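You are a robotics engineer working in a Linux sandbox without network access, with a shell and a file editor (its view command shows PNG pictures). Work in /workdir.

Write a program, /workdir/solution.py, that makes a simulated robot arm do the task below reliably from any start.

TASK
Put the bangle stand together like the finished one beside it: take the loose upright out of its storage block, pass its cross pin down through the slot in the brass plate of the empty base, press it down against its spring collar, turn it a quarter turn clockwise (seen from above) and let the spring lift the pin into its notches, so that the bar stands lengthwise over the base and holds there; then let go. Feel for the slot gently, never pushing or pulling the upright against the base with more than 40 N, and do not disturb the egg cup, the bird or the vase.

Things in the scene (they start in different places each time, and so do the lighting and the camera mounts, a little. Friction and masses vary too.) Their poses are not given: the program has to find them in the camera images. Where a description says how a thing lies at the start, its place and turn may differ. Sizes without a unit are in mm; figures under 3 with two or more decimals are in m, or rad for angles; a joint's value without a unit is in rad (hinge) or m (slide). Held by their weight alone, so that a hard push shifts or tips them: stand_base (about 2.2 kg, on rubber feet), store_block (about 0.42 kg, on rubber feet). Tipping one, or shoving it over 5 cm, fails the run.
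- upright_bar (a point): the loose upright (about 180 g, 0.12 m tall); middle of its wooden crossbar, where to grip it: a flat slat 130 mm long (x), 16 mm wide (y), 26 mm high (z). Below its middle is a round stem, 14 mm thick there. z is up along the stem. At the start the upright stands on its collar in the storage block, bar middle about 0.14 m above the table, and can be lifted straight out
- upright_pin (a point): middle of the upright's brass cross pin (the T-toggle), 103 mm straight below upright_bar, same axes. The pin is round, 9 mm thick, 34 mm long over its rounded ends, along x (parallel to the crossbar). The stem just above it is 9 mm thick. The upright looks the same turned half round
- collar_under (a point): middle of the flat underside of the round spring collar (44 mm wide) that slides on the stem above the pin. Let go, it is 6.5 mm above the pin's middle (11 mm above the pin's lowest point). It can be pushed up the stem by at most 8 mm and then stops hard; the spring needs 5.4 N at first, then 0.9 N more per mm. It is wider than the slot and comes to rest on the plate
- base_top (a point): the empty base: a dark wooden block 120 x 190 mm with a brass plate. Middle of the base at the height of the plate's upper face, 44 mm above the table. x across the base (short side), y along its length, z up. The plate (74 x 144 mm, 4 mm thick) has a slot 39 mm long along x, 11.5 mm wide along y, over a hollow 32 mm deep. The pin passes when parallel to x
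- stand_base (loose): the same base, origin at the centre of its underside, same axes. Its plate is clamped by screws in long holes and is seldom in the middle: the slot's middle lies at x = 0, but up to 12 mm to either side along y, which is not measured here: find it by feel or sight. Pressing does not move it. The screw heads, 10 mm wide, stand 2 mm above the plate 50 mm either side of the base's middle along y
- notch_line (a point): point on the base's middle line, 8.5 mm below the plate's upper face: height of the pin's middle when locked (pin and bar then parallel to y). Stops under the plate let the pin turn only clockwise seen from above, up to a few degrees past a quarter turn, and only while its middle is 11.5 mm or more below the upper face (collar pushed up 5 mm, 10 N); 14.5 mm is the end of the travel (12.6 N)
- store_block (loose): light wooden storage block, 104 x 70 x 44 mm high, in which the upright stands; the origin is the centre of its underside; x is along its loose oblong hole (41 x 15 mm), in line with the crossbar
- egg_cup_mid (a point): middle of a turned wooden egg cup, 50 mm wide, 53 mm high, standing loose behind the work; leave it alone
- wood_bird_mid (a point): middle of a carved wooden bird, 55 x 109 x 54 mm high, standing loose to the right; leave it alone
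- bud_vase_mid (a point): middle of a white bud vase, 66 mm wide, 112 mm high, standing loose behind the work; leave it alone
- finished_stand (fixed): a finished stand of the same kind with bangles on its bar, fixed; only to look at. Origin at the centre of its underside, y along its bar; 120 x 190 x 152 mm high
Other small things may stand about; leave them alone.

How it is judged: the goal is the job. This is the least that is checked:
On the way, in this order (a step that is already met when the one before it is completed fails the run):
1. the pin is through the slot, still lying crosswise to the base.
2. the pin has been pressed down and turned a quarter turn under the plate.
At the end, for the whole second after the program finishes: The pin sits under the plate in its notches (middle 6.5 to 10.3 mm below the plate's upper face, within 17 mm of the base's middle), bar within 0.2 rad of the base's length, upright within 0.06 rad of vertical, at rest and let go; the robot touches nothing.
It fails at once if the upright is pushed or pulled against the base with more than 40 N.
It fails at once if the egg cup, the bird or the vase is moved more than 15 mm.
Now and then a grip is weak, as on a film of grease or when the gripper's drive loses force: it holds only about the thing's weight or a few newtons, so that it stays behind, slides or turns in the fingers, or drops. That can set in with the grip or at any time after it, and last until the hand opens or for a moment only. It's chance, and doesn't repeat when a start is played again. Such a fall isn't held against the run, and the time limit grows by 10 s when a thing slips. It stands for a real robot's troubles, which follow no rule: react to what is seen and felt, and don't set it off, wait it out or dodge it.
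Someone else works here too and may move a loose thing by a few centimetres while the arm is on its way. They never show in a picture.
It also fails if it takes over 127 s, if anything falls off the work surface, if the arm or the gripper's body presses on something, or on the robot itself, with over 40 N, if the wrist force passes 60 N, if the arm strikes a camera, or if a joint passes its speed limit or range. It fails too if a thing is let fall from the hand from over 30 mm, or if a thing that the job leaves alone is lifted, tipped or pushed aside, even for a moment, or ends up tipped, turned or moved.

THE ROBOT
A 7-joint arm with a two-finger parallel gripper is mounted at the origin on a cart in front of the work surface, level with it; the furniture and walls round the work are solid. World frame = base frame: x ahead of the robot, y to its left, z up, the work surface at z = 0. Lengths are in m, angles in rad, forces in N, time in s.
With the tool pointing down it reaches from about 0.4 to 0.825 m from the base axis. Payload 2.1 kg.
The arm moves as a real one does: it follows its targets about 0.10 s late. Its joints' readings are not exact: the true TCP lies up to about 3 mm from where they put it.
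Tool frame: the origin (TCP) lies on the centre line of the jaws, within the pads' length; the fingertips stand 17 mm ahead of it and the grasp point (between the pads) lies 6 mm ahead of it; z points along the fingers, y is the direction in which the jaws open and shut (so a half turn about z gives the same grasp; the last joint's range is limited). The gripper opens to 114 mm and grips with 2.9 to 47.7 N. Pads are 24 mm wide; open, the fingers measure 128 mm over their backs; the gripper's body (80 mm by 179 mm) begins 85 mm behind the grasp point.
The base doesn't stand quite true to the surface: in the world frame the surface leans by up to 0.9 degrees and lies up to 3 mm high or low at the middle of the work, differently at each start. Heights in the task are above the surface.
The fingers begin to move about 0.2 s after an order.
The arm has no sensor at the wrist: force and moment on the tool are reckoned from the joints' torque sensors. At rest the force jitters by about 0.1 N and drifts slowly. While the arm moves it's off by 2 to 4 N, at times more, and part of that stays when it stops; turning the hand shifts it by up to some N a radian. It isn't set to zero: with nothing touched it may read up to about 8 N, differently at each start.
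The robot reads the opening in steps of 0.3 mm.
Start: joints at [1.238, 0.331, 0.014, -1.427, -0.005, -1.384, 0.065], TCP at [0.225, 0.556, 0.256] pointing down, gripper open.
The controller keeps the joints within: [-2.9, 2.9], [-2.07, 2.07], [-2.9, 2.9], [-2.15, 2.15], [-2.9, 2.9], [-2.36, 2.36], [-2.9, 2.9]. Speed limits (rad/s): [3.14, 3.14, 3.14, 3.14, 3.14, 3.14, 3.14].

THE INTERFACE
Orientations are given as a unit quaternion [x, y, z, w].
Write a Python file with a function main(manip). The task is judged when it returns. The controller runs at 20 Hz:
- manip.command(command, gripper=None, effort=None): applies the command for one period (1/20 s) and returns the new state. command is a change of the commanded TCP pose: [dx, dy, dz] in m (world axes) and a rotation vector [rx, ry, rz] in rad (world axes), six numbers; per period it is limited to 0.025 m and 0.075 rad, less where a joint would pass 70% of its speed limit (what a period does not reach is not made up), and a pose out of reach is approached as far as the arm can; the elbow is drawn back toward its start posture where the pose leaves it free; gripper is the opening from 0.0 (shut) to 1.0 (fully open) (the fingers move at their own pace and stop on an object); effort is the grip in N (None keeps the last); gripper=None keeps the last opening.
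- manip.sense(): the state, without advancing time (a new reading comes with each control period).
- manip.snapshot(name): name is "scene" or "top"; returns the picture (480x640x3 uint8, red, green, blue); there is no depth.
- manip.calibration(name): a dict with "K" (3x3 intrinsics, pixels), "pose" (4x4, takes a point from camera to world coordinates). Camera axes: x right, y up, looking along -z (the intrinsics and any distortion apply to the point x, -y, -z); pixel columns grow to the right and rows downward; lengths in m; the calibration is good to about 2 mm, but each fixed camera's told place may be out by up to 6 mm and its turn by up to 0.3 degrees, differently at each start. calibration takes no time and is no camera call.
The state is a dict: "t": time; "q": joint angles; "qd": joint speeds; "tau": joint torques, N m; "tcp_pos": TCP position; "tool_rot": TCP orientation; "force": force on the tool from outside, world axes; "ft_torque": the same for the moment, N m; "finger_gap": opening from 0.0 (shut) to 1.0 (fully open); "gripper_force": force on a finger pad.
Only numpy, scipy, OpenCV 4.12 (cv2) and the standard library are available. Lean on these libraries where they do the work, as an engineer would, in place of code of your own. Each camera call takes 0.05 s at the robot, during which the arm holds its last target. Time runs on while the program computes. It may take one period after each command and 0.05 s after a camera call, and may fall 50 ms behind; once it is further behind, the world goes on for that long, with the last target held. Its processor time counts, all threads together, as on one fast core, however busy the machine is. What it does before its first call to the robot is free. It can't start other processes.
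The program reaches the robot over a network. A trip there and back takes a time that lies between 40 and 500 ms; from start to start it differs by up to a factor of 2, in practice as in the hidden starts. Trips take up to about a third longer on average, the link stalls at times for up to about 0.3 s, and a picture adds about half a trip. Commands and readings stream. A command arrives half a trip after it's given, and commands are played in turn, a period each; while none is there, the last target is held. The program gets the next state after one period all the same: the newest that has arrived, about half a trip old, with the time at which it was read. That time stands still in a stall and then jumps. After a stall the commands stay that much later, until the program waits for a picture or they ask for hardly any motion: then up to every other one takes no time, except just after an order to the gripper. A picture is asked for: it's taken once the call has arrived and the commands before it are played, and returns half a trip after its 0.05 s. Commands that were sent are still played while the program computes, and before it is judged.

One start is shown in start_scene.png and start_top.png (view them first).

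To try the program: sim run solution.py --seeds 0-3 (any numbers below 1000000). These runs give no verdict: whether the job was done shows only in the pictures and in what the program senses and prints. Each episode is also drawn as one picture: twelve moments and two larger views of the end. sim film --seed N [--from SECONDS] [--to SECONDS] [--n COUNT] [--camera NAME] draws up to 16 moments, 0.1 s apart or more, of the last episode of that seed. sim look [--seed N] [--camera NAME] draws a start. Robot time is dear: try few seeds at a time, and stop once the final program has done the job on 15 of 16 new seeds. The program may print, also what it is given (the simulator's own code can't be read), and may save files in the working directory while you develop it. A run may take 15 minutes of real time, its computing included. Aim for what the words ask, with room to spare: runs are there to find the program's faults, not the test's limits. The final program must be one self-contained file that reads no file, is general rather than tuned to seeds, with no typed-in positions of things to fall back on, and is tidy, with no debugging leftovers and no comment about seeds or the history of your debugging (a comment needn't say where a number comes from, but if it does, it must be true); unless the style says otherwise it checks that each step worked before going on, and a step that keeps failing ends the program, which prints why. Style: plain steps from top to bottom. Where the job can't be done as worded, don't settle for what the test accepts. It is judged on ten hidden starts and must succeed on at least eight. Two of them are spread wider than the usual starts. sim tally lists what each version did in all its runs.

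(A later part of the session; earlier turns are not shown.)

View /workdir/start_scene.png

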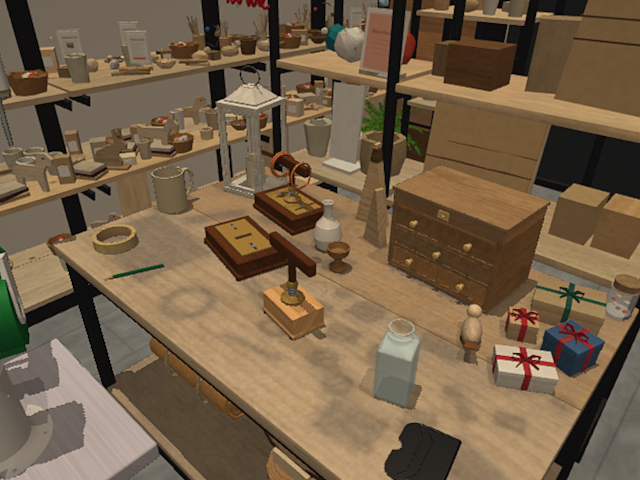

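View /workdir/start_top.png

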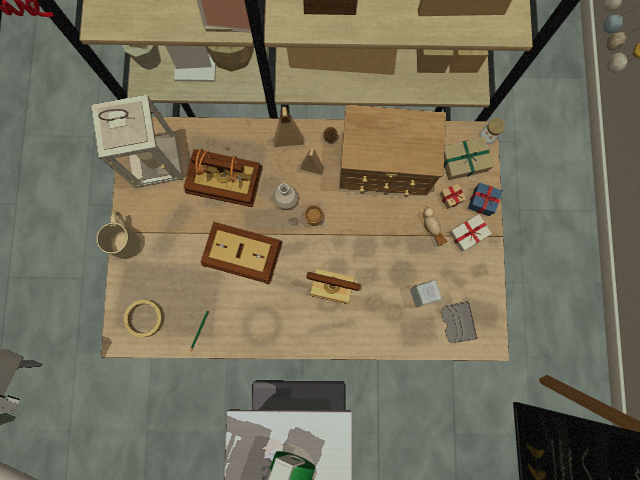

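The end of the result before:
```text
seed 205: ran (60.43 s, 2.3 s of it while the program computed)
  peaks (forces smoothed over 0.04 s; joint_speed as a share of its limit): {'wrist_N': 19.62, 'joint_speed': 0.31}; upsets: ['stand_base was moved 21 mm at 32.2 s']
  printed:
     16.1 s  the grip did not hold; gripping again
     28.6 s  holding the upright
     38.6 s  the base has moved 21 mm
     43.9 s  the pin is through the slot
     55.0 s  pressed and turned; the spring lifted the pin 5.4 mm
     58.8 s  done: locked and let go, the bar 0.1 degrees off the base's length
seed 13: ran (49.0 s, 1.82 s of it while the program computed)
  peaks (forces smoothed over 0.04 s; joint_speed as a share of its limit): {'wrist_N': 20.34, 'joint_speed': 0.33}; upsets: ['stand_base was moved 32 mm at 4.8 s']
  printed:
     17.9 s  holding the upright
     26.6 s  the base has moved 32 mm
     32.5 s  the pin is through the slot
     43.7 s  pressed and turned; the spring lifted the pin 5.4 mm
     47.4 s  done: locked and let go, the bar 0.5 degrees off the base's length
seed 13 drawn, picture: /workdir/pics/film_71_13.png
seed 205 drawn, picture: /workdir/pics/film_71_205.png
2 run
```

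```bash
cd /workdir && cat solution.py dev/wrap.py > dev/try.py && sim run dev/try.py --seeds 205
```

View /workdir/pics/film_71_205.png

```text
seed 205: ran (50.5 s, 1.93 s of it while the program computed)
  peaks (forces smoothed over 0.04 s; joint_speed as a share of its limit): {'wrist_N': 18.44, 'joint_speed': 0.32}; upsets: ['stand_base was moved 21 mm at 22.4 s']
  printed:
    log 28770
     18.9 s  holding the upright
     28.8 s  the base has moved 21 mm
     34.4 s  the pin is through the slot
     45.4 s  pressed and turned; the spring lifted the pin 5.4 mm
     48.9 s  done: locked and let go, the bar 0.1 degrees off the base's length
seed 205 drawn, picture: /workdir/pics/film_72_205.png
1 run
```

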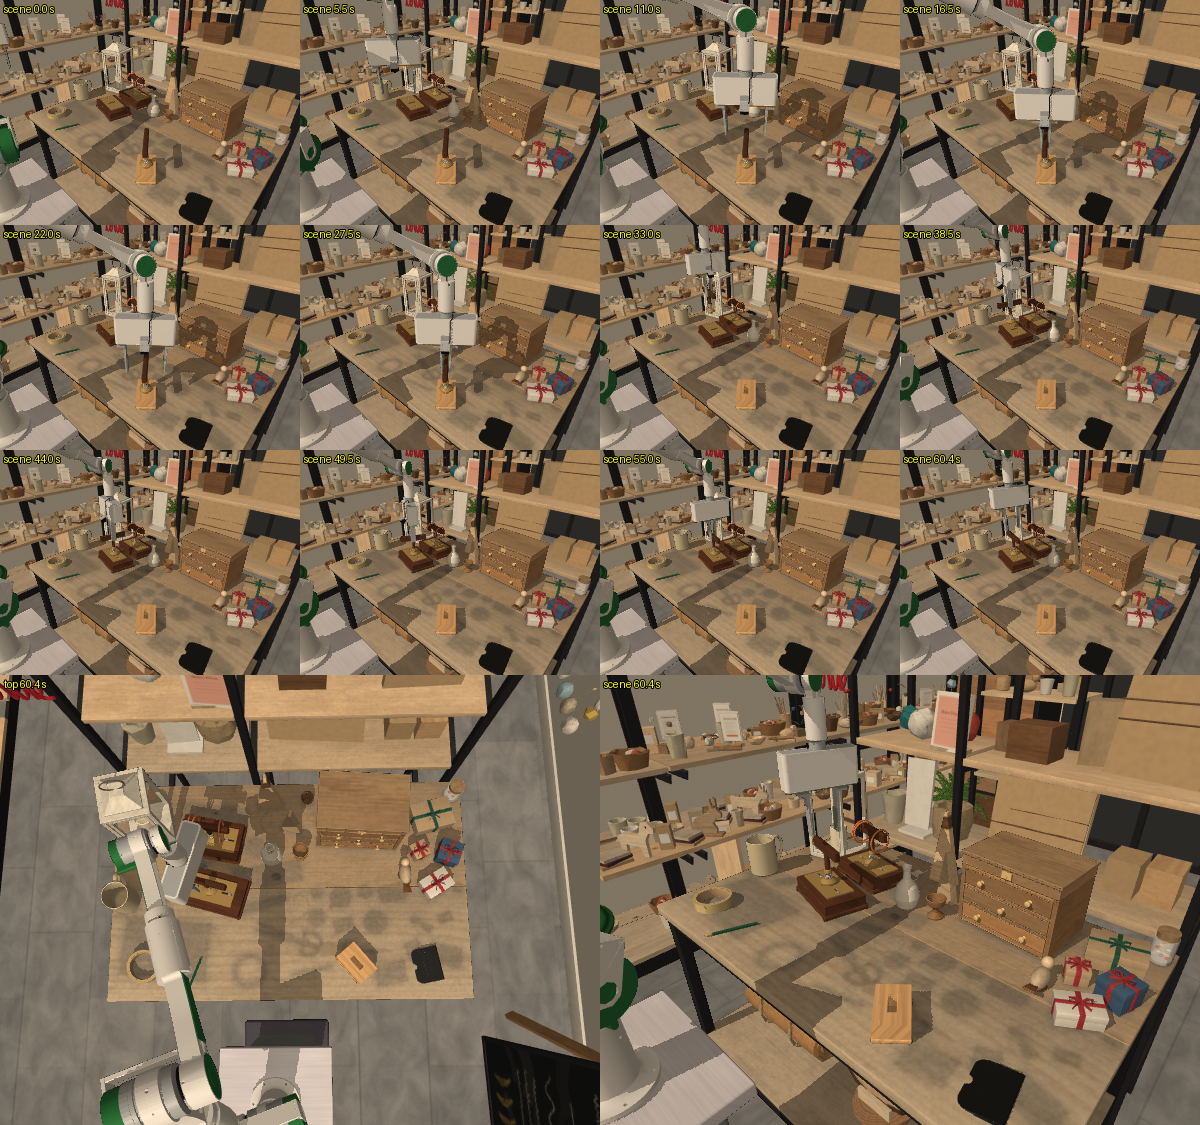

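```bash
cd /workdir && md5sum solution.py && sim run solution.py --seeds 300-303
```

```text
9a097e462665c62b3627df98c384015f  solution.py
seed 300: ran (44.52 s, 2.38 s of it while the program computed)
  peaks (forces smoothed over 0.04 s; joint_speed as a share of its limit): {'wrist_N': 21.06, 'joint_speed': 0.33}; upsets: ['stand_base was moved 15 mm at 18.2 s']
  printed:
     15.7 s  holding the upright
     24.1 s  the base has moved 15 mm
     28.6 s  the pin is through the slot
     40.0 s  pressed and turned; the spring lifted the pin 5.8 mm
     43.0 s  done: locked and let go, the bar 0.3 degrees off the base's length
seed 301: ran (47.98 s, 2.31 s of it while the program computed)
  peaks (forces smoothed over 0.04 s; joint_speed as a share of its limit): {'wrist_N': 20.59, 'joint_speed': 0.35}; upsets: ['stand_base was moved 23 mm at 21.3 s']
  printed:
     18.7 s  holding the upright
     26.8 s  the base has moved 23 mm
     31.7 s  the pin is through the slot
     43.6 s  pressed and turned; the spring lifted the pin 6.2 mm
     46.5 s  done: locked and let go, the bar 1.2 degrees off the base's length
seed 302: ran (47.28 s, 1.61 s of it while the program computed)
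  peaks (forces smoothed over 0.04 s; joint_speed as a share of its limit): {'wrist_N': 20.16, 'joint_speed': 0.32}; upsets: ['stand_base was moved 35 mm at 18.6 s']
  printed:
     16.4 s  holding the upright
     25.4 s  the base has moved 34 mm
     31.1 s  the pin is through the slot
     42.5 s  pressed and turned; the spring lifted the pin 5.6 mm
     45.7 s  done: locked and let go, the bar 0.4 degrees off the base's length
seed 303: ran (57.34 s, 2.99 s of it while the program computed)
  peaks (forces smoothed over 0.04 s; joint_speed as a share of its limit): {'wrist_N': 18.96, 'joint_speed': 0.32}
  printed:
     18.3 s  holding the upright
     30.4 s  the pin is through the slot
     41.6 s  the turn jammed or the grip gave way; gripping again
     52.8 s  pressed and turned; the spring lifted the pin 6.5 mm
     55.9 s  done: locked and let go, the bar 0.3 degrees off the base's length
seed 300 drawn, picture: /workdir/pics/film_76_300.png
seed 301 drawn, picture: /workdir/pics/film_76_301.png
seed 302 drawn, picture: /workdir/pics/film_76_302.png
seed 303 drawn, picture: /workdir/pics/film_76_303.png
4 run
```

```bash
cd /workdir && sim run solution.py --seeds 304-307
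```

View /workdir/pics/film_76_303.png

```text
seed 304: ran (50.92 s, 1.75 s of it while the program computed)
  peaks (forces smoothed over 0.04 s; joint_speed as a share of its limit): {'wrist_N': 22.22, 'joint_speed': 0.32}
  printed:
     19.9 s  holding the upright
     34.2 s  the pin is through the slot
     45.9 s  pressed and turned; the spring lifted the pin 5.7 mm
     49.3 s  done: locked and let go, the bar 0.3 degrees off the base's length
seed 305: ran (47.0 s, 1.65 s of it while the program computed)
  peaks (forces smoothed over 0.04 s; joint_speed as a share of its limit): {'wrist_N': 20.82, 'joint_speed': 0.34}; upsets: ['stand_base was moved 32 mm at 5.4 s']
  printed:
     16.8 s  holding the upright
     25.3 s  the base has moved 31 mm
     30.4 s  the pin is through the slot
     40.9 s  pressed and turned; the spring lifted the pin 5.1 mm
     45.4 s  done: locked and let go, the bar 0.7 degrees off the base's length
seed 306: ran (65.03 s, 1.86 s of it while the program computed)
  peaks (forces smoothed over 0.04 s; joint_speed as a share of its limit): {'wrist_N': 23.03, 'joint_speed': 0.34}; upsets: ['stand_base was moved 31 mm at 17.2 s']
  printed:
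     15.2 s  holding the upright
     24.6 s  the base has moved 32 mm
     29.6 s  the pin is through the slot
     37.0 s  the bar slid in the fingers under the spring's push; gripping again
     46.2 s  the bar slid in the fingers under the spring's push; gripping again
     60.4 s  pressed and turned; the spring lifted the pin 5.5 mm
     63.5 s  done: locked and let go, the bar 0.6 degrees off the base's length
seed 307: ran (58.64 s, 1.8 s of it while the program computed)
  peaks (forces smoothed over 0.04 s; joint_speed as a share of its limit): {'wrist_N': 19.16, 'joint_speed': 0.35}
  printed:
     18.5 s  holding the upright
     32.5 s  the pin is through the slot
     39.6 s  the bar slid in the fingers under the spring's push; gripping again
     54.0 s  pressed and turned; the spring lifted the pin 5.2 mm
     57.1 s  done: locked and let go, the bar 1.0 degrees off the base's length
seed 304 drawn, picture: /workdir/pics/film_80_304.png
seed 305 drawn, picture: /workdir/pics/film_80_305.png
seed 306 drawn, picture: /workdir/pics/film_80_306.png
seed 307 drawn, picture: /workdir/pics/film_80_307.png
4 run
```

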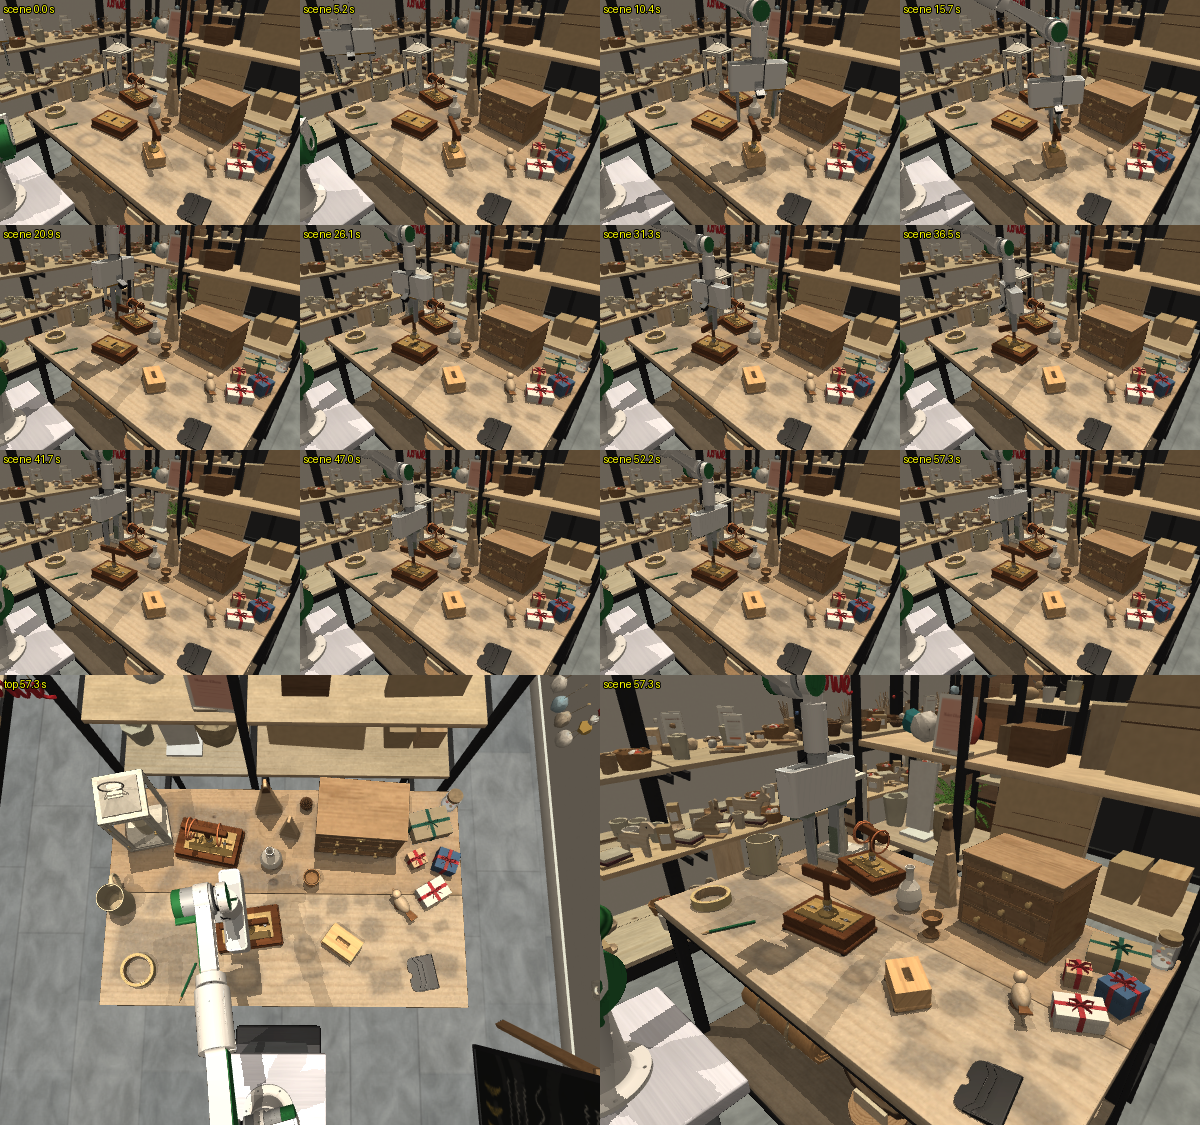

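```bash
cd /workdir && sim film --seed 306 --from 30 --to 60 --n 16; cat solution.py dev/wrap.py > dev/try.py && cat dev/show.py
```

```text
picture: /workdir/pics/part_3_306.png
import pickle,numpy as np,sys
from scipy.spatial.transform import Rotation as R
np.set_printoptions(precision=2,suppress=True,linewidth=200)
log,pics,cal=pickle.load(open('data/log_%s.pk'%sys.argv[1],'rb'))
t0,t1,k=float(sys.argv[2]),float(sys.argv[3]),int(sys.argv[4])
L=[s for s in log if t0<=s['t']<=t1]; a=L[0]
for s in L[::k]:
    m=R.from_quat(s['tool_rot']).as_matrix()
    print('%.2f'%s['t'],'cmd',(s['cmd']-a['cmd'])[:3]*1e3,'%.1f'%((s['cmd']-a['cmd'])[5]*57.3),'pos',(s['tcp_pos']-a['tcp_pos'])*1e3,'%.1f'%(np.arctan2(m[1,0],m[0,0])*57.3),'F',s['force']-a['force'],'tau7 %.2f'%s['tau'][6],'%.1f %.1f'%(s['finger_gap']*114,s['gripper_force']))
```

View /workdir/pics/part_3_306.png

```bash
cd /workdir && sim run dev/try.py --seeds 306
```

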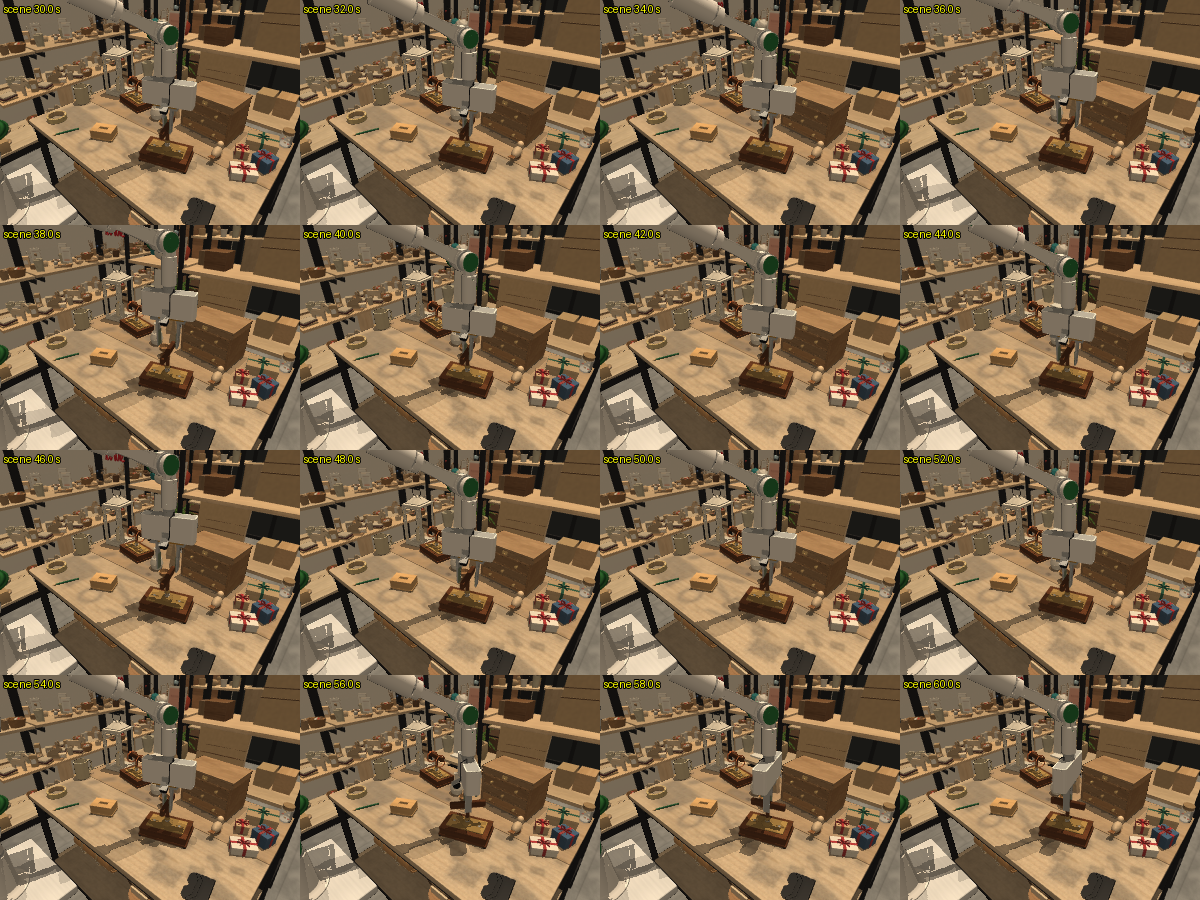

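```text
seed 306: ran (55.46 s, 1.94 s of it while the program computed)
  peaks (forces smoothed over 0.04 s; joint_speed as a share of its limit): {'wrist_N': 21.32, 'joint_speed': 0.34}; upsets: ['stand_base was moved 31 mm at 17.2 s']
  printed:
    log 92854
     15.0 s  holding the upright
     24.5 s  the base has moved 32 mm
     29.5 s  the pin is through the slot
     36.8 s  the bar slid in the fingers under the spring's push; gripping again
     50.9 s  pressed and turned; the spring lifted the pin 5.4 mm
     53.9 s  done: locked and let go, the bar 0.4 degrees off the base's length
seed 306 drawn, picture: /workdir/pics/film_81_306.png
1 run
```

```bash
cd /workdir && python3 dev/show.py 92854 25.5 35 3; echo; python3 dev/show.py 92854 38.5 46 4
```

```text
25.52 cmd [0. 0. 0.] 0.0 pos [0. 0. 0.] 18.5 F [0. 0. 0.] tau7 -0.22 15.8 45.0
25.68 cmd [-1.86 -0.86 -1.48] 0.0 pos [-7.27 -3.29 -5.54] 18.5 F [ 1.97  2.54 -0.39] tau7 -0.41 15.8 45.0
25.82 cmd [-1.86 -0.86 -1.48] 0.0 pos [-13.34  -5.66  -9.9 ] 18.5 F [0.67 0.63 0.2 ] tau7 -0.40 15.8 45.0
25.98 cmd [-1.86 -0.86 -1.48] 0.0 pos [-16.59  -6.5  -11.95] 18.5 F [ 0.2   1.88 -0.91] tau7 -0.22 15.8 45.0
26.12 cmd [-1.86 -0.86 -1.48] 0.0 pos [-15.68  -6.68 -12.02] 18.6 F [ 0.06  1.86 -0.09] tau7 -0.18 15.8 45.0
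26.27 cmd [-1.86 -0.86 -1.48] 0.0 pos [-15.55  -6.7  -12.05] 18.6 F [ 0.22  1.76 -0.13] tau7 -0.14 15.8 45.0
26.43 cmd [-1.86 -0.86 -1.48] 0.0 pos [-15.53  -6.78 -12.08] 18.6 F [-0.03  1.62 -0.06] tau7 -0.09 15.8 45.0
26.57 cmd [-1.86 -0.86 -2.38] 0.0 pos [-15.52  -6.83 -12.09] 18.5 F [-0.13  1.76  0.13] tau7 -0.12 15.8 45.0
26.73 cmd [-1.86 -0.86 -3.28] 0.0 pos [-15.51  -6.87 -12.1 ] 18.5 F [-0.03  1.61  0.15] tau7 -0.08 15.8 45.0
26.88 cmd [-1.86 -0.86 -4.18] 0.0 pos [-15.51  -6.87 -12.8 ] 18.5 F [-0.61  1.91  0.63] tau7 -0.11 15.8 45.0
27.02 cmd [-1.86 -0.86 -5.08] 0.0 pos [-15.51  -6.88 -13.64] 18.5 F [-0.23  1.86  1.18] tau7 -0.06 15.8 45.0
27.18 cmd [-1.86 -0.86 -5.98] 0.0 pos [-15.5   -6.88 -14.46] 18.5 F [-0.08  1.03  0.08] tau7 -0.11 15.8 45.0
27.32 cmd [-1.86 -0.86 -6.88] 0.0 pos [-15.48  -6.89 -15.25] 18.5 F [ 0.01  0.11 -0.5 ] tau7 -0.16 15.8 45.0
27.48 cmd [-1.86 -0.86 -7.78] 0.0 pos [-15.46  -6.89 -16.02] 18.5 F [-1.19 -0.23 -0.95] tau7 0.06 15.8 45.0
27.62 cmd [-1.86 -0.86 -8.68] 0.0 pos [-15.45  -6.9  -16.77] 18.5 F [-0.35  0.32  0.29] tau7 -0.03 15.8 45.0
27.77 cmd [-1.86 -0.86 -9.58] 0.0 pos [-15.43  -6.9  -17.51] 18.5 F [ 0.09  1.49 -0.52] tau7 -0.14 15.8 45.0
27.93 cmd [ -1.86  -0.86 -10.48] 0.0 pos [-15.4   -6.91 -18.22] 18.5 F [-0.69  1.25  0.41] tau7 -0.07 15.8 45.0
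28.07 cmd [ -1.86  -0.86 -11.38] 0.0 pos [-15.38  -6.92 -18.94] 18.5 F [-0.78  0.91  0.94] tau7 -0.04 15.8 45.0
28.23 cmd [ -1.86  -0.86 -12.28] 0.0 pos [-15.45  -6.89 -20.38] 18.5 F [ 0.02 -1.24  0.91] tau7 -0.14 15.8 45.0
28.38 cmd [ -1.86  -0.86 -13.18] 0.0 pos [-15.49  -6.88 -21.61] 18.5 F [-0.26 -2.01  0.46] tau7 -0.19 15.8 45.0
28.52 cmd [ -1.86  -0.86 -14.08] 0.0 pos [-15.5   -6.88 -22.66] 18.5 F [ 0.87 -1.17 -0.07] tau7 -0.19 15.8 45.0
28.68 cmd [ -1.86  -0.86 -14.98] 0.0 pos [-15.5   -6.88 -23.61] 18.5 F [ 0.1  -0.04  0.18] tau7 -0.17 15.8 45.0
28.82 cmd [ -1.86  -0.86 -15.88] 0.0 pos [-15.51  -6.88 -24.52] 18.5 F [ 0.58 -0.47 -0.17] tau7 -0.19 15.8 45.0
28.98 cmd [ -1.86  -0.86 -16.78] 0.0 pos [-15.51  -6.88 -25.42] 18.5 F [ 1.14 -1.12 -0.03] tau7 -0.28 15.8 45.0
29.58 cmd [ -1.86  -0.86 -17.33] 0.0 pos [-15.5   -6.88 -27.7 ] 18.5 F [ 0.   -0.15 -0.57] tau7 -0.19 15.8 45.0
29.74 cmd [ -1.86  -0.86 -18.08] 0.0 pos [-15.51  -6.88 -27.71] 18.5 F [-0.11 -0.08 -0.68] tau7 0.01 15.8 45.0
29.89 cmd [ -1.86  -0.86 -18.83] 0.0 pos [-15.41  -6.9  -27.83] 18.5 F [ 0.54  0.43 -0.58] tau7 -0.27 15.8 45.0
30.04 cmd [ -1.86  -0.86 -19.58] 0.0 pos [-15.51  -6.87 -28.55] 18.5 F [-0.45  0.79 -0.84] tau7 -0.08 15.8 45.0
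30.19 cmd [ -1.86  -0.86 -20.33] 0.0 pos [-15.51  -6.88 -29.3 ] 18.5 F [-0.4   0.85 -1.31] tau7 -0.08 15.8 45.0
30.34 cmd [ -1.86  -0.86 -21.08] 0.0 pos [-15.48  -6.91 -29.8 ] 18.5 F [-0.42  0.85  0.7 ] tau7 -0.17 15.8 45.0
30.49 cmd [ -1.86  -0.86 -21.83] 0.0 pos [-15.18  -7.17 -29.97] 18.5 F [-0.2   0.34  2.57] tau7 -0.10 15.8 45.0
30.64 cmd [ -1.86  -0.86 -22.58] 0.0 pos [-14.52  -7.37 -30.28] 18.6 F [-0.27  0.38  4.75] tau7 -0.03 15.8 45.0
30.79 cmd [ -1.86  -0.86 -23.33] 0.0 pos [-14.41  -7.42 -31.12] 18.6 F [0.9  1.56 6.64] tau7 -0.22 15.8 45.0
30.94 cmd [ -1.86  -0.86 -24.08] 0.0 pos [-14.35  -7.45 -32.24] 18.6 F [0.58 0.25 6.3 ] tau7 -0.12 15.8 45.0
31.09 cmd [ -1.86  -0.86 -24.83] 0.0 pos [-14.4   -7.47 -33.42] 18.6 F [1.1  0.79 6.56] tau7 -0.25 15.8 45.0
31.24 cmd [ -1.86  -0.86 -25.58] 0.0 pos [-14.59  -7.46 -34.27] 18.6 F [0.62 1.17 5.86] tau7 -0.09 15.8 45.0
31.39 cmd [ -1.86  -0.86 -26.33] 0.0 pos [-14.93  -7.47 -35.07] 18.6 F [ 0.35 -0.23  6.77] tau7 -0.20 15.5 45.0
31.54 cmd [ -1.86  -0.86 -27.08] 0.0 pos [-15.21  -7.45 -35.87] 18.6 F [1.42 0.24 6.84] tau7 -0.21 15.5 45.0
31.69 cmd [ -1.86  -0.86 -27.83] 0.0 pos [-15.44  -7.48 -36.67] 18.6 F [1.18 0.38 6.45] tau7 -0.16 15.5 45.0
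31.84 cmd [ -1.86  -0.86 -28.58] 0.0 pos [-15.68  -7.48 -37.51] 18.6 F [1.88 1.16 6.05] tau7 -0.29 15.5 45.0
31.99 cmd [ -1.86  -0.86 -29.33] 0.0 pos [-15.82  -7.4  -38.31] 18.6 F [0.69 0.83 6.19] tau7 -0.09 15.2 45.0
32.14 cmd [ -1.86  -0.86 -30.08] 0.0 pos [-15.86  -7.19 -39.07] 18.6 F [-0.05  1.37  7.42] tau7 -0.04 15.2 45.0
32.29 cmd [ -1.86  -0.86 -30.83] 0.0 pos [-15.87  -7.11 -39.83] 18.6 F [-0.34  0.87  7.24] tau7 -0.00 15.2 45.0
32.44 cmd [ -1.86  -0.86 -31.58] 0.0 pos [-15.87  -7.11 -40.56] 18.6 F [-0.2   0.53  7.31] tau7 -0.16 15.2 45.0
32.59 cmd [ -1.86  -0.86 -32.33] 0.0 pos [-15.87  -7.11 -41.3 ] 18.6 F [-1.06  1.47  7.37] tau7 0.07 15.2 45.0
32.74 cmd [ -1.86  -0.86 -33.08] 0.0 pos [-15.87  -7.11 -42.04] 18.6 F [-1.28  0.84  7.24] tau7 0.07 15.2 45.0
32.89 cmd [ -1.86  -0.86 -33.83] 0.0 pos [-15.86  -7.11 -42.66] 18.6 F [-0.74  0.6   7.25] tau7 -0.07 15.2 45.0
33.04 cmd [ -1.86  -0.86 -34.58] 0.0 pos [-15.85  -7.12 -43.25] 18.6 F [-1.15  0.18  8.41] tau7 -0.03 15.2 45.0
33.18 cmd [ -1.86  -0.86 -35.33] 0.0 pos [-15.85  -7.12 -43.78] 18.6 F [-1.09 -0.66  8.83] tau7 0.04 15.2 45.0
33.34 cmd [ -1.86  -0.86 -36.08] 0.0 pos [-15.84  -7.12 -44.35] 18.6 F [-1.11 -0.87  9.77] tau7 0.02 15.2 45.0
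33.49 cmd [ -1.86  -0.86 -36.83] 0.0 pos [-15.84  -7.13 -44.9 ] 18.6 F [-0.44 -0.43  9.63] tau7 -0.19 15.2 45.0
33.64 cmd [ -1.86  -0.86 -37.08] 0.0 pos [-15.84  -7.13 -45.45] 18.6 F [ 0.34 -0.46 10.69] tau7 -0.27 15.2 45.0
33.79 cmd [ -1.86  -0.86 -37.08] 0.0 pos [-15.84  -7.13 -46.  ] 18.6 F [-0.1  -0.28 11.68] tau7 -0.17 15.2 45.0
33.94 cmd [ -1.86  -0.86 -37.08] 0.0 pos [-15.84  -7.13 -46.26] 18.6 F [ 0.28 -0.45 11.53] tau7 -0.19 15.2 45.0
34.09 cmd [ -1.86  -0.86 -37.08] 0.0 pos [-18.6   -5.52 -49.37] 18.6 F [ 1.17  0.53 -0.13] tau7 -0.31 24.4 0.0
34.24 cmd [ -1.86  -0.86 -37.08] 0.0 pos [-17.32  -4.45 -49.98] 18.7 F [ 0.78  1.06 -0.23] tau7 -0.22 44.2 0.0
34.39 cmd [ -1.86  -0.86 -37.08] 0.0 pos [-16.71  -5.32 -49.94] 18.6 F [-0.25  2.33 -0.66] tau7 -0.09 58.9 0.0
34.54 cmd [ -1.86  -0.86 -37.08] 0.0 pos [-16.78  -5.84 -49.93] 18.6 F [ 0.04  1.39 -0.44] tau7 -0.20 60.0 0.0
34.68 cmd [ -1.86  -0.86 -37.08] 0.0 pos [-16.47  -6.32 -49.58] 18.6 F [-0.48  1.82 -0.36] tau7 -0.11 60.0 0.0
34.84 cmd [ -1.92  -0.88 -34.24] 0.0 pos [-16.03  -6.71 -49.06] 18.5 F [-1.15  2.19 -0.71] tau7 0.08 60.0 0.0
34.99 cmd [ -2.08  -0.93 -26.15] 0.0 pos [-15.88  -6.91 -48.81] 18.5 F [-1.04  2.69 -0.16] tau7 -0.03 60.0 0.0

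38.51 cmd [0. 0. 0.] 0.0 pos [0. 0. 0.] 18.7 F [0. 0. 0.] tau7 -0.13 60.0 0.0
38.71 cmd [0. 0. 0.] 0.0 pos [ 0.17 -0.   -0.93] 18.7 F [ 0.63 -0.39 -0.99] tau7 -0.23 60.0 0.0
38.91 cmd [0. 0. 0.] 0.0 pos [ 0.26  0.21 -0.93] 18.7 F [ 0.45 -1.41 -1.56] tau7 -0.25 60.0 0.0
39.11 cmd [0. 0. 0.] 0.0 pos [ 0.28  0.26 -0.93] 18.7 F [ 0.81 -1.51 -1.55] tau7 -0.21 60.0 0.0
39.31 cmd [0. 0. 0.] 0.0 pos [ 0.28  0.27 -0.92] 18.7 F [ 0.72 -1.82 -1.83] tau7 -0.34 59.7 0.0
39.51 cmd [0. 0. 0.] 0.0 pos [ 0.14  0.32 -1.07] 18.7 F [ 1.3  -2.26 -1.39] tau7 -0.33 37.6 0.0
39.71 cmd [0. 0. 0.] 0.0 pos [ 0.67 -0.13 -1.06] 18.7 F [ 0.76 -2.59 -1.74] tau7 -0.29 15.5 45.0
39.91 cmd [0. 0. 0.] 0.0 pos [ 0.6  -0.04 -1.03] 18.6 F [ 1.66 -2.06 -2.  ] tau7 -0.36 15.5 45.0
40.11 cmd [ 0.    0.   -0.75] 0.0 pos [ 0.33  0.09 -1.04] 18.2 F [ 2.56 -1.83 -2.71] tau7 -0.36 15.5 45.0
40.31 cmd [ 0.    0.   -1.75] 0.0 pos [ 0.22  0.14 -1.06] 18.3 F [ 2.2  -1.81 -1.76] tau7 -0.35 15.5 45.0
40.51 cmd [ 0.    0.   -2.75] 0.0 pos [ 0.37 -0.   -1.2 ] 18.5 F [ 2.39 -2.42  1.3 ] tau7 -0.49 15.5 45.0
40.71 cmd [ 0.    0.   -3.75] 0.0 pos [ 0.38 -0.02 -2.26] 18.6 F [ 1.8  -1.19  2.62] tau7 -0.40 15.5 45.0
40.91 cmd [ 0.    0.   -4.75] 0.0 pos [ 0.38 -0.03 -3.37] 18.6 F [ 1.16 -1.    4.78] tau7 -0.36 15.5 45.0
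41.11 cmd [ 0.    0.   -5.75] 0.0 pos [ 0.39 -0.05 -4.12] 18.6 F [-0.02 -1.92  5.43] tau7 -0.18 15.5 45.0
41.31 cmd [ 0.    0.   -6.75] 0.0 pos [ 0.39 -0.07 -4.85] 18.6 F [-0.36 -3.41  6.75] tau7 -0.19 15.5 45.0
41.51 cmd [ 0.    0.   -7.75] 0.0 pos [ 0.39 -0.08 -5.58] 18.6 F [ 0.4  -3.56  7.14] tau7 -0.27 15.5 45.0
41.71 cmd [ 0.    0.   -8.75] 0.0 pos [ 0.4  -0.1  -6.31] 18.7 F [-1.14 -2.83  8.55] tau7 -0.02 15.5 45.0
41.91 cmd [ 0.    0.   -9.75] 0.0 pos [ 0.4  -0.11 -7.04] 18.7 F [-0.54 -3.51  9.49] tau7 -0.12 15.5 45.0
42.11 cmd [  0.     0.   -10.75] 0.0 pos [ 0.4  -0.12 -7.77] 18.7 F [-0.33 -2.19 10.5 ] tau7 -0.13 15.5 45.0
42.31 cmd [  0.     0.   -11.75] 0.0 pos [ 0.41 -0.13 -8.5 ] 18.7 F [-0.32 -2.05 10.43] tau7 -0.03 15.5 45.0
42.51 cmd [  0.     0.   -12.75] 0.0 pos [ 0.39 -0.15 -9.23] 18.6 F [ 0.14 -3.1  10.36] tau7 -0.22 15.5 45.0
42.71 cmd [  0.     0.   -13.75] 0.0 pos [ 0.46 -0.21 -9.44] 18.6 F [-0.78 -2.81 12.42] tau7 -0.16 15.5 45.0
42.91 cmd [  0.     0.   -14.75] 0.0 pos [ 0.54 -0.27 -9.5 ] 18.6 F [-1.63 -2.18 15.22] tau7 -0.20 15.5 45.0
43.11 cmd [  0.     0.   -14.75] 0.0 pos [ 0.6  -0.32 -9.56] 18.6 F [-1.79 -1.61 18.83] tau7 -0.25 15.5 45.0
43.31 cmd [  0.     0.   -14.75] 0.0 pos [ 0.65 -0.33 -9.59] 18.6 F [-2.   -1.47 20.17] tau7 -0.18 15.5 45.0
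43.51 cmd [  0.     0.   -14.75] 0.0 pos [ 0.65 -0.33 -9.59] 18.6 F [-2.11 -1.46 20.21] tau7 -0.23 15.5 45.0
43.71 cmd [  0.     0.   -13.67] 0.0 pos [ 0.65 -0.33 -9.59] 18.6 F [-2.09 -1.64 20.06] tau7 -0.27 15.5 45.0
43.91 cmd [  0.     0.   -11.92] 0.0 pos [ 0.65 -0.33 -9.59] 18.6 F [-2.08 -1.57 20.18] tau7 -0.29 15.5 45.0
44.11 cmd [  0.     0.   -11.62] -0.2 pos [ 0.56 -0.3  -9.58] 18.6 F [-1.2  -2.12 19.07] tau7 -0.17 15.5 45.0
44.31 cmd [  0.     0.   -11.62] -1.7 pos [ 0.44 -0.25 -9.55] 18.6 F [ 0.27 -2.46 17.14] tau7 -0.21 15.5 45.0
44.51 cmd [  0.     0.   -11.62] -4.6 pos [ 0.4  -0.22 -9.53] 18.6 F [ 0.57 -3.1  16.09] tau7 -0.15 15.5 45.0
44.71 cmd [  0.     0.   -11.62] -8.9 pos [ 0.27 -0.21 -9.48] 16.7 F [-0.42 -2.15 13.75] tau7 0.05 15.5 45.0
44.91 cmd [  0.     0.   -11.62] -14.3 pos [ 0.11 -0.29 -9.47] 13.3 F [-0.69 -2.18 13.94] tau7 0.03 15.5 45.0
45.11 cmd [  0.     0.   -11.62] -20.8 pos [-0.05 -0.37 -9.47] 8.6 F [-0.83 -3.03 14.57] tau7 0.02 15.5 45.0
45.31 cmd [  0.     0.   -11.62] -28.1 pos [-0.24 -0.45 -9.48] 2.8 F [ 0.38 -2.14 15.07] tau7 -0.22 15.5 45.0
45.51 cmd [  0.     0.   -11.62] -35.9 pos [-0.37 -0.56 -9.48] -4.0 F [-0.54 -1.95 13.44] tau7 -0.10 15.5 45.0
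45.71 cmd [  0.     0.   -11.62] -44.1 pos [-0.48 -0.69 -9.48] -11.5 F [-0.08 -3.44 13.68] tau7 -0.31 15.5 45.0
45.91 cmd [  0.     0.   -11.62] -52.2 pos [-0.58 -0.83 -9.49] -19.4 F [ 0.24 -2.57 12.57] tau7 -0.35 15.5 45.0
```

```bash
cd /workdir && sim run solution.py --seeds 308-311
```

```bash
cd /workdir && sim run solution.py --seeds 312-315; md5sum solution.py
```

```text
seed 308: ran (48.76 s, 1.82 s of it while the program computed)
  peaks (forces smoothed over 0.04 s; joint_speed as a share of its limit): {'wrist_N': 17.46, 'joint_speed': 0.32}; upsets: ['stand_base was moved 21 mm at 9.0 s']
  printed:
     18.3 s  holding the upright
     27.0 s  the base has moved 22 mm
     32.9 s  the pin is through the slot
     43.9 s  pressed and turned; the spring lifted the pin 5.2 mm
     47.1 s  done: locked and let go, the bar 1.0 degrees off the base's length
seed 309: ran (50.97 s, 1.82 s of it while the program computed)
  peaks (forces smoothed over 0.04 s; joint_speed as a share of its limit): {'wrist_N': 19.68, 'joint_speed': 0.32}
  printed:
     19.2 s  holding the upright
     34.3 s  the pin is through the slot
     45.5 s  pressed and turned; the spring lifted the pin 5.6 mm
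     49.3 s  done: locked and let go, the bar 0.6 degrees off the base's length
seed 310: ran (43.2 s, 1.73 s of it while the program computed)
  peaks (forces smoothed over 0.04 s; joint_speed as a share of its limit): {'wrist_N': 20.25, 'joint_speed': 0.32}
  printed:
     15.8 s  holding the upright
     28.0 s  the pin is through the slot
     38.9 s  pressed and turned; the spring lifted the pin 5.7 mm
     41.7 s  done: locked and let go, the bar 1.5 degrees off the base's length
seed 311: ran (45.2 s, 1.83 s of it while the program computed)
  peaks (forces smoothed over 0.04 s; joint_speed as a share of its limit): {'wrist_N': 21.47, 'joint_speed': 0.31}
  printed:
     17.7 s  holding the upright
     29.8 s  the pin is through the slot
     40.8 s  pressed and turned; the spring lifted the pin 5.7 mm
     43.7 s  done: locked and let go, the bar 1.3 degrees off the base's length
seed 308 drawn, picture: /workdir/pics/film_85_308.png
seed 309 drawn, picture: /workdir/pics/film_85_309.png
seed 310 drawn, picture: /workdir/pics/film_85_310.png
seed 311 drawn, picture: /workdir/pics/film_85_311.png
4 run
```

```text
seed 312: ran (54.98 s, 1.77 s of it while the program computed)
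  peaks (forces smoothed over 0.04 s; joint_speed as a share of its limit): {'wrist_N': 18.79, 'joint_speed': 0.32}; upsets: ['stand_base was moved 31 mm at 29.0 s']
  printed:
     16.2 s  the grip did not hold; gripping again
     25.9 s  holding the upright
     33.5 s  the base has moved 32 mm
     38.8 s  the pin is through the slot
     49.9 s  pressed and turned; the spring lifted the pin 5.7 mm
     53.4 s  done: locked and let go, the bar 0.6 degrees off the base's length
seed 313: ran (46.51 s, 1.69 s of it while the program computed)
  peaks (forces smoothed over 0.04 s; joint_speed as a share of its limit): {'wrist_N': 22.96, 'joint_speed': 0.32}; upsets: ['stand_base was moved 16 mm at 18.7 s']
  printed:
     16.1 s  holding the upright
     25.2 s  the base has moved 15 mm
     29.9 s  the pin is through the slot
     42.0 s  pressed and turned; the spring lifted the pin 5.8 mm
     45.0 s  done: locked and let go, the bar 0.3 degrees off the base's length
seed 314: ran (44.42 s, 1.47 s of it while the program computed)
  peaks (forces smoothed over 0.04 s; joint_speed as a share of its limit): {'wrist_N': 22.02, 'joint_speed': 0.33}; upsets: ['stand_base was moved 18 mm at 19.0 s']
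  printed:
     16.1 s  holding the upright
     25.0 s  the base has moved 17 mm
     29.5 s  the pin is through the slot
     40.0 s  pressed and turned; the spring lifted the pin 5.3 mm
     42.9 s  done: locked and let go, the bar 0.2 degrees off the base's length
seed 315: ran (48.04 s, 1.78 s of it while the program computed)
  peaks (forces smoothed over 0.04 s; joint_speed as a share of its limit): {'wrist_N': 19.63, 'joint_speed': 0.32}
  printed:
     19.1 s  holding the upright
     31.9 s  the pin is through the slot
     43.4 s  pressed and turned; the spring lifted the pin 5.5 mm
     46.5 s  done: locked and let go, the bar 1.2 degrees off the base's length
seed 312 drawn, picture: /workdir/pics/film_89_312.png
seed 313 drawn, picture: /workdir/pics/film_89_313.png
seed 314 drawn, picture: /workdir/pics/film_89_314.png
seed 315 drawn, picture: /workdir/pics/film_89_315.png
4 run
9a097e462665c62b3627df98c384015f  solution.py
```

```bash
cd /workdir && python3 - <<'E'
import cv2,glob,numpy as np
ims=[]
for s in range(300,316):
    f=[g for g in sorted(glob.glob('pics/film_*_%d.png'%s)) if 'film_81' not in g][0]
    im=cv2.imread(f)[675:,600:][120:380,130:490]
    im=cv2.resize(im,None,fx=1.35,fy=1.35,interpolation=cv2.INTER_CUBIC)
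    cv2.putText(im,str(s),(5,22),0,0.8,(0,255,255),2); ims.append(im)
cv2.imwrite('dev/z.png',np.vstack([np.hstack(ims[i:i+4]) for i in range(0,16,4)]))
E
sim tally | tail -6
```

View /workdir/dev/z.png

```text
version 18, dev/try.py: 1 runs, on seeds 21; peak wrist force 42 N, highest fall 0 mm, largest shift of a thing to be left alone 0 mm
version 19, solution.py: 1 runs, on seeds 21; peak wrist force 20 N, highest fall 0 mm, largest shift of a thing to be left alone 0 mm
version 20, solution.py: 8 runs, on seeds 200-207; peak wrist force 21 N, highest fall 0 mm, largest shift of a thing to be left alone 2 mm
version 21, dev/try.py: 1 runs, on seeds 205; peak wrist force 3 N, highest fall 0 mm, largest shift of a thing to be left alone 1 mm
version 22, solution.py as it stands: 18 runs, on seeds 13,205,300-315; peak wrist force 23 N, highest fall 4 mm, largest shift of a thing to be left alone 0 mm
version 23, dev/try.py: 2 runs, on seeds 205,306; peak wrist force 21 N, highest fall 5 mm, largest shift of a thing to be left alone 1 mm
```

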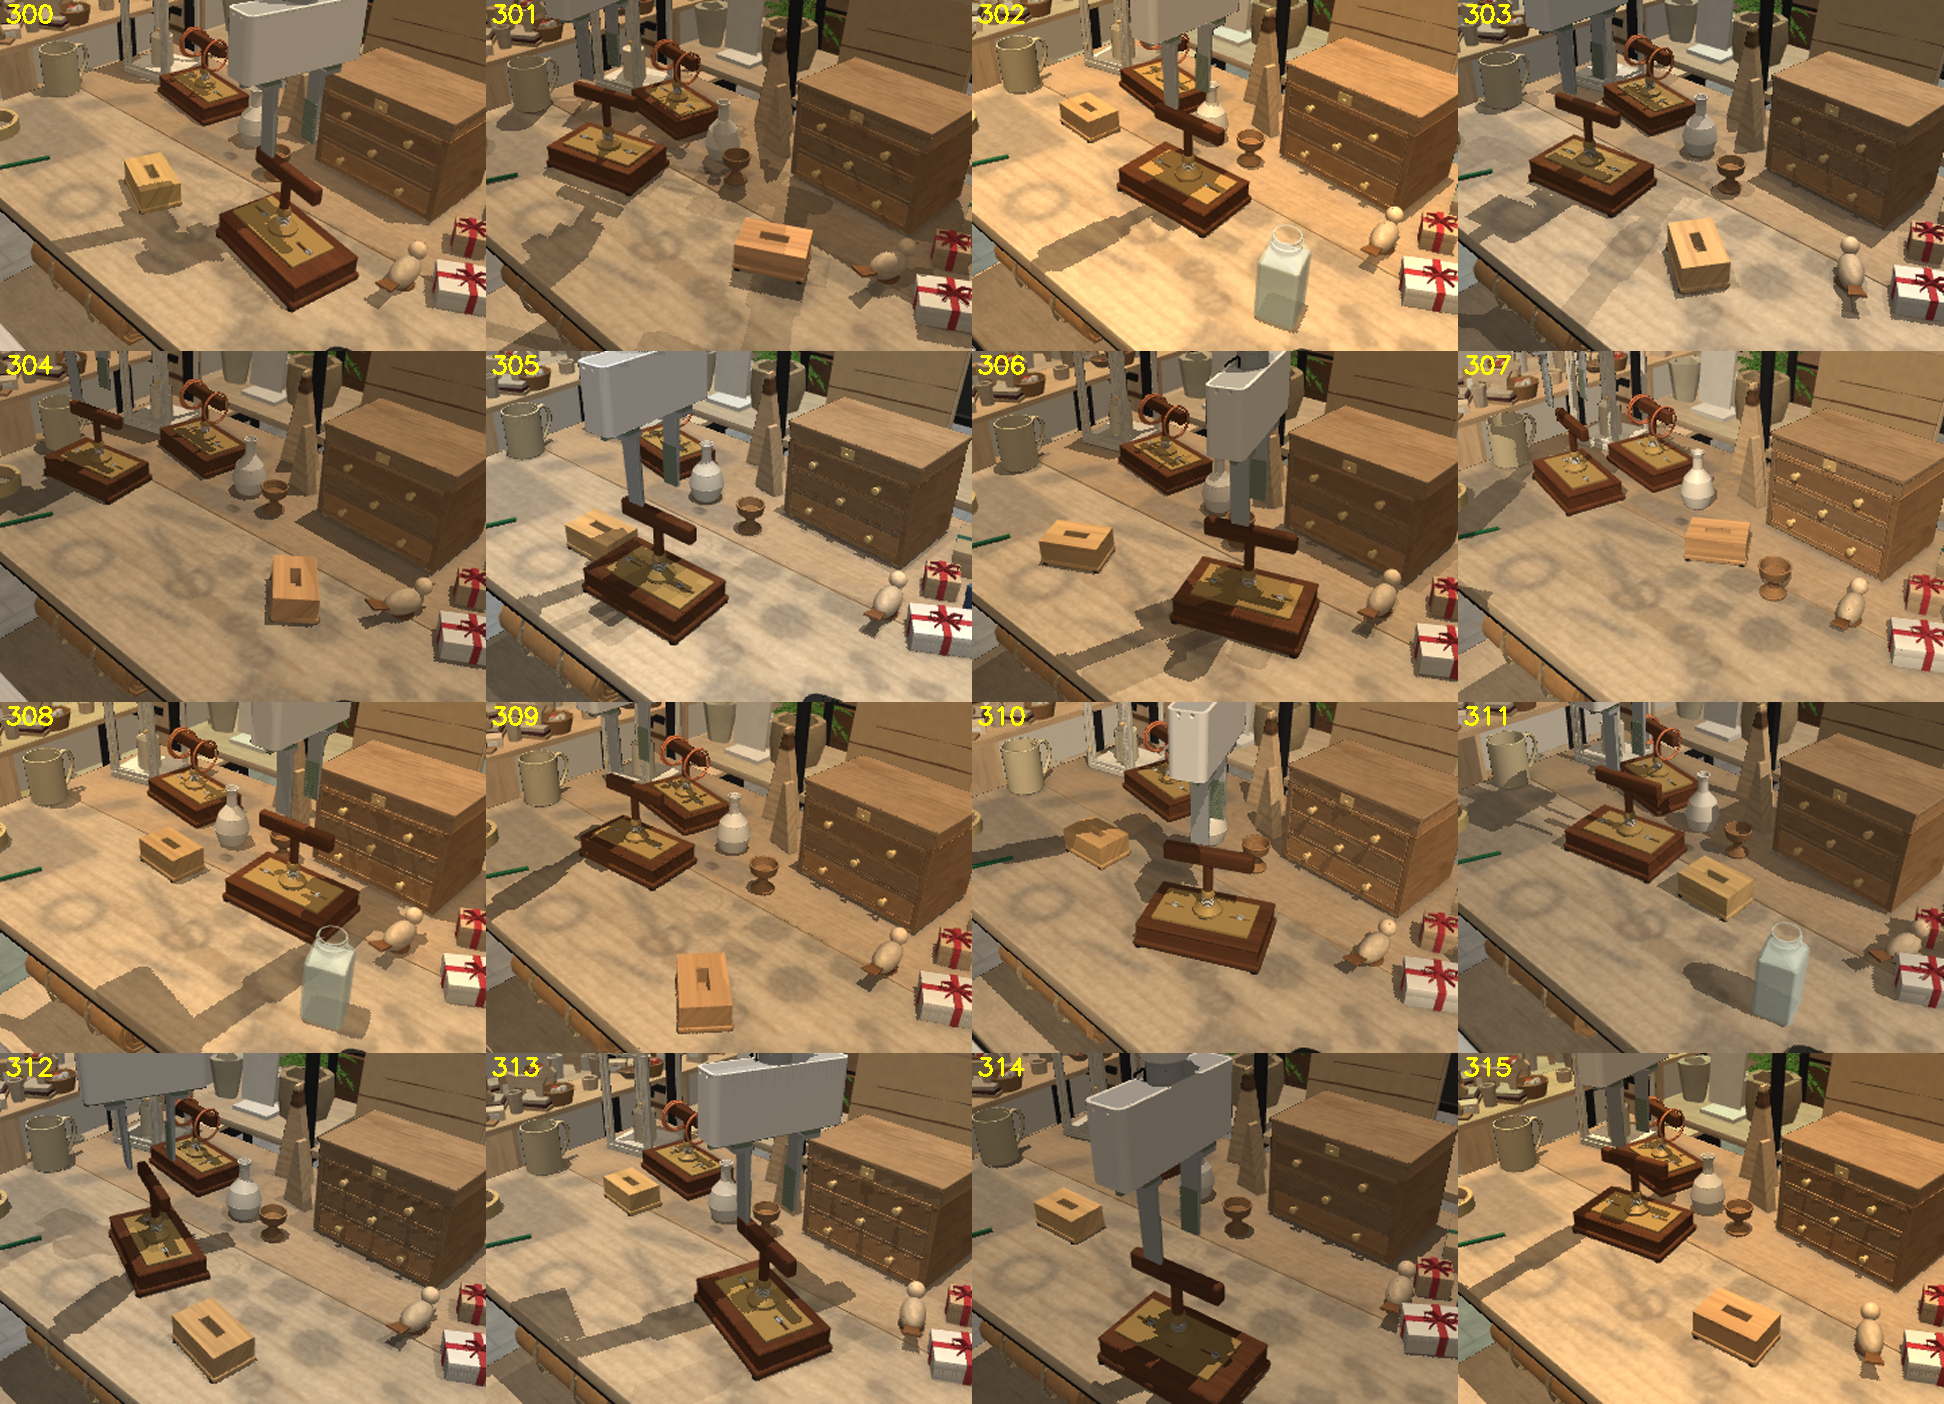

